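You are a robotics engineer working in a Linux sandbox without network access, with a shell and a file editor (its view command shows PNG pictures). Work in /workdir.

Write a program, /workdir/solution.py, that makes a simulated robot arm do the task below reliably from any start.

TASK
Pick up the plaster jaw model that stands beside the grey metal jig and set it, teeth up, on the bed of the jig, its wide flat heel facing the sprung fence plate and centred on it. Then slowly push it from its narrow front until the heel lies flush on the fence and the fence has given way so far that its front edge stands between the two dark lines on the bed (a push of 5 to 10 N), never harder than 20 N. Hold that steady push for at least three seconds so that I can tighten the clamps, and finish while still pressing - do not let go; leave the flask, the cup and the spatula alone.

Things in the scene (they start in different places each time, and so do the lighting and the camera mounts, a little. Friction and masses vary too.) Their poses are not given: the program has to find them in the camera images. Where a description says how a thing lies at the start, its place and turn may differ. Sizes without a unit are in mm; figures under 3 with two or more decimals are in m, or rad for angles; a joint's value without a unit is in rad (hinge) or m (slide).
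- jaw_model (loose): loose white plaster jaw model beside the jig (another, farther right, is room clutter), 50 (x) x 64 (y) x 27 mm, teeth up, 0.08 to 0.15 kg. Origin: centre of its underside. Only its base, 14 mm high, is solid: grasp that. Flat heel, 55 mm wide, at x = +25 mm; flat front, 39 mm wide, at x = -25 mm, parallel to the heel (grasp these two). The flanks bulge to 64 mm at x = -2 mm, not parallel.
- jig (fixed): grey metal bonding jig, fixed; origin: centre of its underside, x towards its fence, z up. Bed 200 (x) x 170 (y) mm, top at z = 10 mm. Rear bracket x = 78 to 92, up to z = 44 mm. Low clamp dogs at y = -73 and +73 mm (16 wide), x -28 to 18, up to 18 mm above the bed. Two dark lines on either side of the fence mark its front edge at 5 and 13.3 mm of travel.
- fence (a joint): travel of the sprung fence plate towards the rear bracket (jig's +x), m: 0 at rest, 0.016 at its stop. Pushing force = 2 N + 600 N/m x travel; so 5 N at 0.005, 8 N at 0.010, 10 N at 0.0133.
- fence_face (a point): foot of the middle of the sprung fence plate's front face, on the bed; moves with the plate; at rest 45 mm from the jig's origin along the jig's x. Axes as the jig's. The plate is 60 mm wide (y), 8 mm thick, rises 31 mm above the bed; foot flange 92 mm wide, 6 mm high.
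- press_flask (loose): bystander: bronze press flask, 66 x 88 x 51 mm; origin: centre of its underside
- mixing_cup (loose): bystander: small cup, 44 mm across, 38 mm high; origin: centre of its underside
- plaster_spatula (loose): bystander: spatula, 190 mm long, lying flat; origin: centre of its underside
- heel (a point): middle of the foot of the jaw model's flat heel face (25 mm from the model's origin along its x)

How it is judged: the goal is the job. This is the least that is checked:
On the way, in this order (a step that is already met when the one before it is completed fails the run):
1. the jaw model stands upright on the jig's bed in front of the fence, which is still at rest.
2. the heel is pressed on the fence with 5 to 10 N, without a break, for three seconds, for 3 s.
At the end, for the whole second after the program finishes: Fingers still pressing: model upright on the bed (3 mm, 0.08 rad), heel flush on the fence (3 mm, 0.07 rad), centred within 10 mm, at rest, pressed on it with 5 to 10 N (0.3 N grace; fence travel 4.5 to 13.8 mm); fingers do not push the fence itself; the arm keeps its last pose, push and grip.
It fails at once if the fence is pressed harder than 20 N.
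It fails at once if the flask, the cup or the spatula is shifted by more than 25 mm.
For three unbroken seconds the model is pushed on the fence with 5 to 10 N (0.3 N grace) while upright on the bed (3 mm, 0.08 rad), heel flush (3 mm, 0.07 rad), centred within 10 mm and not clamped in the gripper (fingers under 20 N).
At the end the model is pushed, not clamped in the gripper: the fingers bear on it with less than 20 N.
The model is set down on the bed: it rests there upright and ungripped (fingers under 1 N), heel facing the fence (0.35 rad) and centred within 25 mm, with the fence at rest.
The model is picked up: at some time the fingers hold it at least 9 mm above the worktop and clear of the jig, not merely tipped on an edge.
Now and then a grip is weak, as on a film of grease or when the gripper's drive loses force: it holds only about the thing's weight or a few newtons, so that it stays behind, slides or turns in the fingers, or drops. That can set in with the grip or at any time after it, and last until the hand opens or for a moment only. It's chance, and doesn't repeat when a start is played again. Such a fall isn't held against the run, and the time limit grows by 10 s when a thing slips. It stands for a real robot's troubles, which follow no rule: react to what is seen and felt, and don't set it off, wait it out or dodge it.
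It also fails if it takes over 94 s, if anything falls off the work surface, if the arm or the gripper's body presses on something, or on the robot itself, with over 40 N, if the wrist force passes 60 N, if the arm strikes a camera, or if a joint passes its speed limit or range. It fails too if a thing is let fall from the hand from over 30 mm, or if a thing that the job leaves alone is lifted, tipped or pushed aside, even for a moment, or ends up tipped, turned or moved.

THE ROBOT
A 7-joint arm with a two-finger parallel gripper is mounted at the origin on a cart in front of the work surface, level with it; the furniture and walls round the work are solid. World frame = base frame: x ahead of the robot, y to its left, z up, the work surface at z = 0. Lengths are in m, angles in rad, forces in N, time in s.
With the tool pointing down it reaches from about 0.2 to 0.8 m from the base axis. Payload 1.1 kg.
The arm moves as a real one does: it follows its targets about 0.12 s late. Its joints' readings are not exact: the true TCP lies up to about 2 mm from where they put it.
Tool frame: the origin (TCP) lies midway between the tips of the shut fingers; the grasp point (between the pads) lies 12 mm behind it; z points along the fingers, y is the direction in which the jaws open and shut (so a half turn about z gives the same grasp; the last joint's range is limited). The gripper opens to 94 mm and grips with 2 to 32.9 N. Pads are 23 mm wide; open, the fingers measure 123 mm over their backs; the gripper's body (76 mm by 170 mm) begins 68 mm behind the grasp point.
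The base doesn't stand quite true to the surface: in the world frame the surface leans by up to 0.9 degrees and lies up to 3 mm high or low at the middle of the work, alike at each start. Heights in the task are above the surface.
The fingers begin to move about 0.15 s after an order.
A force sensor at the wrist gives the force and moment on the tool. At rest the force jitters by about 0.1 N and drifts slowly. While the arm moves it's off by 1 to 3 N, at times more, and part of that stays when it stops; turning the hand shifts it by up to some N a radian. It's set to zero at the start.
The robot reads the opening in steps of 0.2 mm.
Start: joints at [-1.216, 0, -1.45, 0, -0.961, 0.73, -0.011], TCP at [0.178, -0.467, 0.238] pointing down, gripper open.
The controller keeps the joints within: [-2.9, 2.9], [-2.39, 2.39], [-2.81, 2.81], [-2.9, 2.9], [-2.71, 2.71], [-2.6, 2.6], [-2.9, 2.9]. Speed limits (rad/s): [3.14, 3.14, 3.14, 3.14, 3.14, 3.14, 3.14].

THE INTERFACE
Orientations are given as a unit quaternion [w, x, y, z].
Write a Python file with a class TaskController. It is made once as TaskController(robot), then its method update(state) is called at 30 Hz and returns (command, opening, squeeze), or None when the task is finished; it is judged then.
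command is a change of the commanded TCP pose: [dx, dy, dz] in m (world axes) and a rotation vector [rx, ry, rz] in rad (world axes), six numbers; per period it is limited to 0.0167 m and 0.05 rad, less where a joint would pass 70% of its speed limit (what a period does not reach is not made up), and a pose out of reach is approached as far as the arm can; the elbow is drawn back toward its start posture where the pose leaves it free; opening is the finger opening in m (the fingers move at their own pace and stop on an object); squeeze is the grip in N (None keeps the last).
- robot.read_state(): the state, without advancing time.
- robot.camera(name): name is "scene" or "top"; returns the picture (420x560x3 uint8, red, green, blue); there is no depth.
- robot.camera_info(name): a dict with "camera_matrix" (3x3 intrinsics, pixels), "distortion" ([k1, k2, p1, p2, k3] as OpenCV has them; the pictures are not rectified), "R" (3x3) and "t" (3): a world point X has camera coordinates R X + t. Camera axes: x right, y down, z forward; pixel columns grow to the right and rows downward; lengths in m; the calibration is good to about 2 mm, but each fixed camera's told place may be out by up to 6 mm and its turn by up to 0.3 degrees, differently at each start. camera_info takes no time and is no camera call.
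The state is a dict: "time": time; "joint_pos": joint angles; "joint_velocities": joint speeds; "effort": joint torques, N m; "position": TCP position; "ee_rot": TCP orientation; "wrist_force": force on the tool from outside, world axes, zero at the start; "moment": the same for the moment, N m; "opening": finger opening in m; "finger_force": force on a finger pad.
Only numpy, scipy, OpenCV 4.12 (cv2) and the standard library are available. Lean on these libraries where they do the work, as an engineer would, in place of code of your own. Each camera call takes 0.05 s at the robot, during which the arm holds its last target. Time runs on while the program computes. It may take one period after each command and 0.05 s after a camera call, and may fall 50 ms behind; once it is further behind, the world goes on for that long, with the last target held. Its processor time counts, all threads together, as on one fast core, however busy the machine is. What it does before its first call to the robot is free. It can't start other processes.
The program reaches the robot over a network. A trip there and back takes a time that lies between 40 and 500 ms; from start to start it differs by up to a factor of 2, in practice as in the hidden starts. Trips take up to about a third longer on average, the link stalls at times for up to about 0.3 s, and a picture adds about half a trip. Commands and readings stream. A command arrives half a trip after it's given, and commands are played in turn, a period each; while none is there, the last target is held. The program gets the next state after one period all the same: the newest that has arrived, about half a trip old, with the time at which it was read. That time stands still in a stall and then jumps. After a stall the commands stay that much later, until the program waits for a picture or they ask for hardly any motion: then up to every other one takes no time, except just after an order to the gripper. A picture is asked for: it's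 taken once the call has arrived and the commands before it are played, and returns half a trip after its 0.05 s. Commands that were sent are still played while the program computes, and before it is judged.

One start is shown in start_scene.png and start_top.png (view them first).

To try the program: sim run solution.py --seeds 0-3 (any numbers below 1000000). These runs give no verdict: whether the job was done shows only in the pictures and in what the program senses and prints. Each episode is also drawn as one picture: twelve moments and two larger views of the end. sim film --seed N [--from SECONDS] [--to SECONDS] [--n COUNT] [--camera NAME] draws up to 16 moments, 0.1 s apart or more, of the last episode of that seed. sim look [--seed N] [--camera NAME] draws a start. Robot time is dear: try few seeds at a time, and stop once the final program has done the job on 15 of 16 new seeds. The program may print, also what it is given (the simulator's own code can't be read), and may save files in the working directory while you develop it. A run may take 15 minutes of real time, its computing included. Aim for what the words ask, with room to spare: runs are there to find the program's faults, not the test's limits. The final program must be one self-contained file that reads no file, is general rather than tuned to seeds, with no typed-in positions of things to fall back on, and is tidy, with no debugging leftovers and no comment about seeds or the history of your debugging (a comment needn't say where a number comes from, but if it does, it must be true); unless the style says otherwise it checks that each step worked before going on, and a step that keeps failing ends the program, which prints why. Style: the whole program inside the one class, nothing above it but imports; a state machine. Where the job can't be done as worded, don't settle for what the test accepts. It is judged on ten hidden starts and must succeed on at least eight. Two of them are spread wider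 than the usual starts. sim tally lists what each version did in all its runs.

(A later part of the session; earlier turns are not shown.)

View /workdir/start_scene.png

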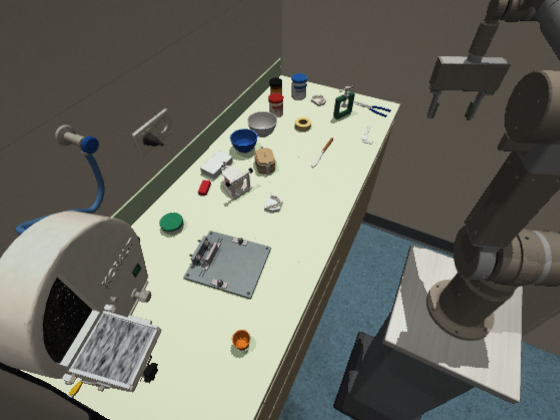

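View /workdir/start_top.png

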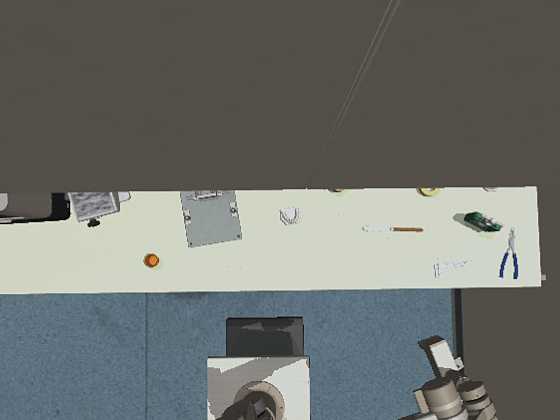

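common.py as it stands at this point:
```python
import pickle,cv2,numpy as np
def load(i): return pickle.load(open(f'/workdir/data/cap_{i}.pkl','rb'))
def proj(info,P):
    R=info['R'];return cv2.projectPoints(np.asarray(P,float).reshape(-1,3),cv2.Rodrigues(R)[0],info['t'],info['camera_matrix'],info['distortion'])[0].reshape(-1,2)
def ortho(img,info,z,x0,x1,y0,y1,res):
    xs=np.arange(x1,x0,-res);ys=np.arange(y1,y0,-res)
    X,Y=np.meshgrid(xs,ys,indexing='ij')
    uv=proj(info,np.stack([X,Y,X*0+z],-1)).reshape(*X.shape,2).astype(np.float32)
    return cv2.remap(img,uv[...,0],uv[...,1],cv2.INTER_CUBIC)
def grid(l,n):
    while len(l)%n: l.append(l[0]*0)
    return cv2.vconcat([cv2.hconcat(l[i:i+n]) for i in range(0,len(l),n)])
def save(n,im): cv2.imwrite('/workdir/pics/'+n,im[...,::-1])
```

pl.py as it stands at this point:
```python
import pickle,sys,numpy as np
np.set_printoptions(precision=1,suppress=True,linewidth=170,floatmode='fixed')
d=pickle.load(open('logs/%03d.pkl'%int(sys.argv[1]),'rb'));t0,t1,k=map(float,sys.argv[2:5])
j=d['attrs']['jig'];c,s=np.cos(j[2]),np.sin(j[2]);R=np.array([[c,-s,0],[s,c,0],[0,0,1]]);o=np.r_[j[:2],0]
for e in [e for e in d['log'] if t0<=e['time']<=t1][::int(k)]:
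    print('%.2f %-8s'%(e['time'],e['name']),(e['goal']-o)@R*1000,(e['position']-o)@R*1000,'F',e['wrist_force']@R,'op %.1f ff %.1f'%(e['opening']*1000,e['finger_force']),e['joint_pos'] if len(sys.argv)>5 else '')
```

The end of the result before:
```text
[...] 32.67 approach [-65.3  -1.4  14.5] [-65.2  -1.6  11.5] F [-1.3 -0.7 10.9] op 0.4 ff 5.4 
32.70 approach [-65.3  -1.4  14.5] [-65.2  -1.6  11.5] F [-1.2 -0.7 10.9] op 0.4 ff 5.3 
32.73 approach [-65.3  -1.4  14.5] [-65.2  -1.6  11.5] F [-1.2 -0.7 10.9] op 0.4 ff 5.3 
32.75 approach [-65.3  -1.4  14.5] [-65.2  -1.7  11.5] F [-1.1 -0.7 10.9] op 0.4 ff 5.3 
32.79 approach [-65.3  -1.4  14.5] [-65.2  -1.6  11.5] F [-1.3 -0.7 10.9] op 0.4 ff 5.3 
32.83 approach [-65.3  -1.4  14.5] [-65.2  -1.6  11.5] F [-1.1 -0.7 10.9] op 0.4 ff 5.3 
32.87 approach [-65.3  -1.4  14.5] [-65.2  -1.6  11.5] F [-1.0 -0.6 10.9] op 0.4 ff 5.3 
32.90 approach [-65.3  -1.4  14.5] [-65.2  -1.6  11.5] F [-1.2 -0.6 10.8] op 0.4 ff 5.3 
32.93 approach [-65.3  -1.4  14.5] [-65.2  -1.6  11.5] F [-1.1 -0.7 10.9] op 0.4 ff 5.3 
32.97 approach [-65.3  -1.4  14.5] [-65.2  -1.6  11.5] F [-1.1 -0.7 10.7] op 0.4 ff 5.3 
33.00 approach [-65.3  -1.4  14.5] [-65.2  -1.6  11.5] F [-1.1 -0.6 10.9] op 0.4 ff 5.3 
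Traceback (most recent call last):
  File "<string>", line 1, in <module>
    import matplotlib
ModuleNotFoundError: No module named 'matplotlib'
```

```bash
cd /workdir; python3 -c "
from common import *
d=pickle.load(open('logs/000.pkl','rb'))
print([(round(t,1),n) for t,n,p in d['pics']])
sc=[p for t,n,p in d['pics'] if n=='scene']
u,v=proj(d['info']['scene'],[*d['attrs']['jig'][:2],.02])[0].astype(int)
l=[cv2.resize(p[v-45:v+35,u-40:u+40],None,fx=7,fy=7,interpolation=cv2.INTER_CUBIC) for p in sc[2:]]
l.append(cv2.resize(np.clip(sc[0][60:140,420:500]*2.,0,255).astype('u1'),None,fx=7,fy=7,interpolation=cv2.INTER_CUBIC))
save('z.png',grid(l,3))"; python3 pl.py 0 34.5 45 4
```

View /workdir/pics/z.png

```text
[(0.0, 'scene'), (0.0, 'top'), (0.9, 'scene'), (0.9, 'top'), (24.6, 'scene'), (24.6, 'top'), (33.9, 'scene'), (39.6, 'scene'), (44.8, 'scene'), (44.8, 'top')]
34.53 push     [-64.6  -1.4  14.5] [-65.2  -1.7  11.5] F [-1.2 -0.7 10.8] op 0.4 ff 5.3 
34.66 push     [-64.0  -1.4  14.5] [-65.2  -1.6  11.5] F [-1.2 -0.7 10.8] op 0.4 ff 5.3 
34.80 push     [-63.2  -1.4  14.5] [-65.2  -1.6  11.5] F [-1.2 -0.6 10.7] op 0.4 ff 5.3 
34.92 push     [-62.3  -1.4  14.5] [-65.2  -1.6  11.5] F [-0.2 -0.3 10.2] op 0.4 ff 5.0 
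35.06 push     [-61.2  -1.4  14.5] [-65.2  -1.6  11.5] F [ 0.2 -0.1  6.5] op 0.4 ff 3.2 
35.20 push     [-59.9  -1.4  14.5] [-65.3  -1.7  11.6] F [0.6 0.1 0.6] op 0.4 ff 0.1 
35.33 push     [-58.5  -1.4  14.5] [-64.1  -1.1  12.4] F [ 0.4 -0.2  0.3] op 0.4 ff 0.0 
35.47 push     [-57.0  -1.4  14.5] [-61.8   0.0  14.1] F [ 0.1 -0.5  0.2] op 0.4 ff 0.0 
35.60 push     [-55.3  -1.4  14.5] [-60.5   0.8  14.8] F [ 0.3 -0.1  0.1] op 0.4 ff 0.0 
35.73 push     [-53.6  -1.4  14.5] [-59.0   0.5  15.1] F [0.2 0.0 0.1] op 0.4 ff 0.0 
35.86 push     [-51.7  -1.4  14.5] [-57.2  -0.7  15.1] F [-0.1  0.1  0.1] op 0.4 ff 0.1 
35.99 push     [-49.9  -1.4  14.5] [-55.5  -1.6  15.2] F [ 0.2 -0.1  0.3] op 0.4 ff 0.1 
36.12 push     [-47.9  -1.4  14.5] [-53.7  -2.0  15.2] F [ 0.1 -0.1  0.3] op 0.4 ff 0.1 
36.27 push     [-45.9  -1.4  14.5] [-51.2  -1.9  15.2] F [-0.0 -0.1 -0.0] op 0.4 ff 0.1 
36.40 push     [-43.9  -1.4  14.5] [-49.1  -1.8  15.2] F [ 0.1  0.2 -0.3] op 0.4 ff 0.1 
36.52 push     [-41.9  -1.4  14.5] [-47.1  -1.7  15.3] F [ 0.5 -0.0 -0.1] op 0.4 ff 0.1 
36.66 push     [-40.0  -1.4  14.5] [-45.1  -1.6  15.3] F [ 0.1 -0.1 -0.2] op 0.4 ff 0.1 
36.80 push     [-38.0  -1.4  14.5] [-42.9  -1.7  15.3] F [ 0.1  0.0 -0.1] op 0.4 ff 0.1 
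36.92 push     [-36.1  -1.4  14.5] [-41.2  -1.7  15.3] F [ 0.3  0.3 -0.1] op 0.4 ff 0.1 
37.07 push     [-34.3  -1.4  14.5] [-38.7  -2.0  15.4] F [ 0.3 -0.1  0.0] op 0.4 ff 0.1 
37.18 push     [-32.6  -1.4  14.5] [-37.0  -2.0  15.4] F [ 0.2 -0.1  0.1] op 0.4 ff 0.1 
37.33 push     [-31.0  -1.4  14.5] [-35.1  -2.0  15.4] F [ 0.3 -0.1  0.2] op 0.4 ff 0.1 
37.47 push     [-29.5  -1.4  14.5] [-33.2  -2.0  15.4] F [ 0.1 -0.0  0.0] op 0.4 ff 0.1 
37.59 push     [-28.1  -1.4  14.5] [-31.6  -2.0  15.4] F [ 0.3 -0.1  0.2] op 0.4 ff 0.1 
37.73 push     [-26.9  -1.4  14.5] [-30.0  -2.0  15.4] F [ 0.1 -0.0  0.4] op 0.4 ff 0.1 
37.85 push     [-25.8  -1.4  14.5] [-28.7  -2.0  15.4] F [-0.0 -0.2  0.4] op 0.4 ff 0.1 
37.99 push     [-24.9  -1.4  14.5] [-27.3  -2.0  15.4] F [0.2 0.1 0.2] op 0.4 ff 0.1 
38.13 push     [-24.2  -1.4  14.5] [-26.1  -2.0  15.3] F [-0.1 -0.1  0.3] op 0.4 ff 0.1 
38.26 push     [-23.6  -1.4  14.5] [-25.1  -2.0  15.4] F [0.0 0.0 0.2] op 0.4 ff 0.1 
38.39 push     [-23.2  -1.4  14.5] [-24.3  -2.0  15.3] F [ 0.3 -0.1  0.3] op 0.4 ff 0.1 
38.53 push     [-23.0  -1.4  14.5] [-23.6  -2.0  15.4] F [0.2 0.0 0.4] op 0.4 ff 0.1 
38.66 push     [-23.0  -1.4  14.5] [-23.1  -2.0  15.4] F [0.1 0.1 0.3] op 0.4 ff 0.1 
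38.80 push     [-23.0  -1.4  14.5] [-22.8  -2.0  15.3] F [0.2 0.1 0.3] op 0.4 ff 0.1 
38.93 push     [-23.0  -1.4  14.5] [-22.7  -2.0  15.3] F [0.2 0.0 0.1] op 0.4 ff 0.1 
39.06 push     [-23.0  -1.4  14.5] [-22.7  -2.0  15.4] F [0.3 0.0 0.2] op 0.4 ff 0.1 
39.19 push     [-23.0  -1.4  14.5] [-22.7  -2.0  15.3] F [0.2 0.1 0.1] op 0.4 ff 0.1 
39.33 push     [-23.0  -1.4  14.5] [-22.7  -2.0  15.3] F [0.2 0.1 0.0] op 0.4 ff 0.1 
39.47 push     [-23.0  -1.4  14.5] [-22.6  -2.0  15.4] F [0.2 0.0 0.1] op 0.4 ff 0.1 
39.59 push     [-23.0  -1.4  14.5] [-22.6  -2.0  15.4] F [0.3 0.0 0.0] op 0.4 ff 0.1 
40.06 push     [-23.0  -1.4  14.5] [-22.6  -1.9  15.4] F [ 0.2  0.1 -0.1] op 0.4 ff 0.1 
40.17 push     [-22.9  -1.4  14.5] [-22.6  -2.0  15.4] F [0.2 0.1 0.0] op 0.4 ff 0.1 
40.33 push     [-22.7  -1.4  14.5] [-22.5  -1.9  15.4] F [ 0.2 -0.0 -0.1] op 0.4 ff 0.1 
40.45 push     [-22.4  -1.4  14.5] [-22.6  -1.5  15.5] F [ 0.3  0.1 -0.0] op 0.4 ff 0.0 
40.59 push     [-22.1  -1.4  14.5] [-22.4  -1.4  15.7] F [ 0.2  0.0 -0.1] op 0.4 ff 0.1 
40.73 push     [-21.7  -1.4  14.5] [-22.3  -1.3  15.4] F [0.1 0.0 0.3] op 0.4 ff 0.1 
40.86 push     [-21.3  -1.4  14.5] [-22.1  -1.2  15.2] F [0.1 0.0 0.3] op 0.4 ff 0.1 
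40.99 push     [-20.8  -1.4  14.5] [-21.7  -1.3  15.2] F [ 0.2 -0.1  0.0] op 0.4 ff 0.1 
41.12 push     [-20.2  -1.4  14.5] [-21.0  -1.8  15.3] F [-0.0  0.2  0.0] op 0.4 ff 0.1 
41.26 push     [-19.6  -1.4  14.5] [-20.7  -1.8  15.3] F [-0.0  0.1  0.2] op 0.4 ff 0.2 
41.39 push     [-19.0  -1.4  14.5] [-20.6  -1.8  15.3] F [-0.9 -0.0  0.8] op 0.4 ff 0.7 
41.51 push     [-18.3  -1.4  14.5] [-20.5  -1.9  15.3] F [-2.3 -0.2  1.7] op 0.4 ff 1.3 
41.66 push     [-17.5  -1.4  14.5] [-20.0  -1.8  15.3] F [-2.6 -0.2  2.0] op 0.4 ff 1.5 
41.79 push     [-16.8  -1.4  14.5] [-19.4  -1.8  15.3] F [-3.2 -0.1  2.5] op 0.4 ff 1.7 
41.92 push     [-16.0  -1.4  14.5] [-18.8  -1.8  15.3] F [-3.4 -0.0  2.9] op 0.4 ff 1.9 
42.06 push     [-15.2  -1.4  14.5] [-18.2  -1.8  15.3] F [-3.7  0.4  3.3] op 0.4 ff 2.1 
42.19 push     [-14.4  -1.4  14.5] [-17.3  -1.8  15.3] F [-4.3  0.1  3.7] op 0.4 ff 2.5 
42.32 push     [-13.6  -1.4  14.5] [-16.5  -1.9  15.3] F [-4.9  0.0  4.1] op 0.4 ff 2.7 
42.46 push     [-12.8  -1.4  14.5] [-15.9  -1.9  15.3] F [-5.5  0.1  4.3] op 0.4 ff 3.0 
42.59 push     [-12.1  -1.4  14.5] [-15.3  -1.9  15.3] F [-5.9  0.4  4.9] op 0.4 ff 3.2 
42.72 push     [-11.3  -1.4  14.5] [-14.8  -1.9  15.3] F [-6.3  0.5  5.2] op 0.4 ff 3.4 
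42.86 push     [-10.6  -1.4  14.5] [-14.2  -1.9  15.3] F [-6.8  0.8  5.5] op 0.4 ff 3.6 
42.99 push     [-9.9 -1.4 14.5] [-13.6  -1.9  15.3] F [-7.1  0.9  5.7] op 0.4 ff 3.8 
43.12 push     [-9.2 -1.4 14.5] [-13.0  -1.9  15.4] F [-7.7  1.0  6.0] op 0.4 ff 4.0 
43.25 push     [-8.6 -1.4 14.5] [-12.6  -1.9  15.4] F [-7.9  0.8  6.4] op 0.4 ff 4.2 
43.38 push     [-8.1 -1.4 14.5] [-12.1  -1.9  15.4] F [-8.2  1.0  6.5] op 0.4 ff 4.3 
43.52 push     [-7.6 -1.4 14.5] [-11.6  -1.9  15.4] F [-8.6  1.1  6.8] op 0.4 ff 4.5 
43.66 push     [-7.1 -1.4 14.5] [-11.1  -1.9  15.4] F [-9.0  1.1  7.2] op 0.4 ff 4.7 
43.78 hold     [-6.8 -1.4 14.5] [-10.7  -1.9  15.4] F [-9.4  1.2  7.4] op 0.4 ff 4.8 
43.88 hold     [-6.8 -1.4 14.5] [-10.5  -1.9  15.4] F [-9.3  1.1  7.4] op 0.4 ff 4.9 
44.06 hold     [-6.8 -1.4 14.5] [-10.1  -1.9  15.4] F [-9.6  1.2  7.6] op 0.4 ff 5.1 
44.19 hold     [-6.8 -1.4 14.5] [-10.0  -1.9  15.4] F [-9.7  1.3  7.6] op 0.4 ff 5.1 
44.33 hold     [-6.8 -1.4 14.5] [-10.0  -1.9  15.4] F [-9.7  1.2  7.7] op 0.4 ff 5.1 
44.46 hold     [-6.8 -1.4 14.5] [-10.0  -1.9  15.4] F [-9.8  1.2  7.6] op 0.4 ff 5.1 
44.58 hold     [-6.8 -1.4 14.5] [-10.0  -1.9  15.4] F [-9.8  1.2  7.5] op 0.4 ff 5.1 
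44.73 hold     [-6.8 -1.4 14.5] [-10.0  -1.9  15.4] F [-9.7  1.1  7.6] op 0.4 ff 5.1
```

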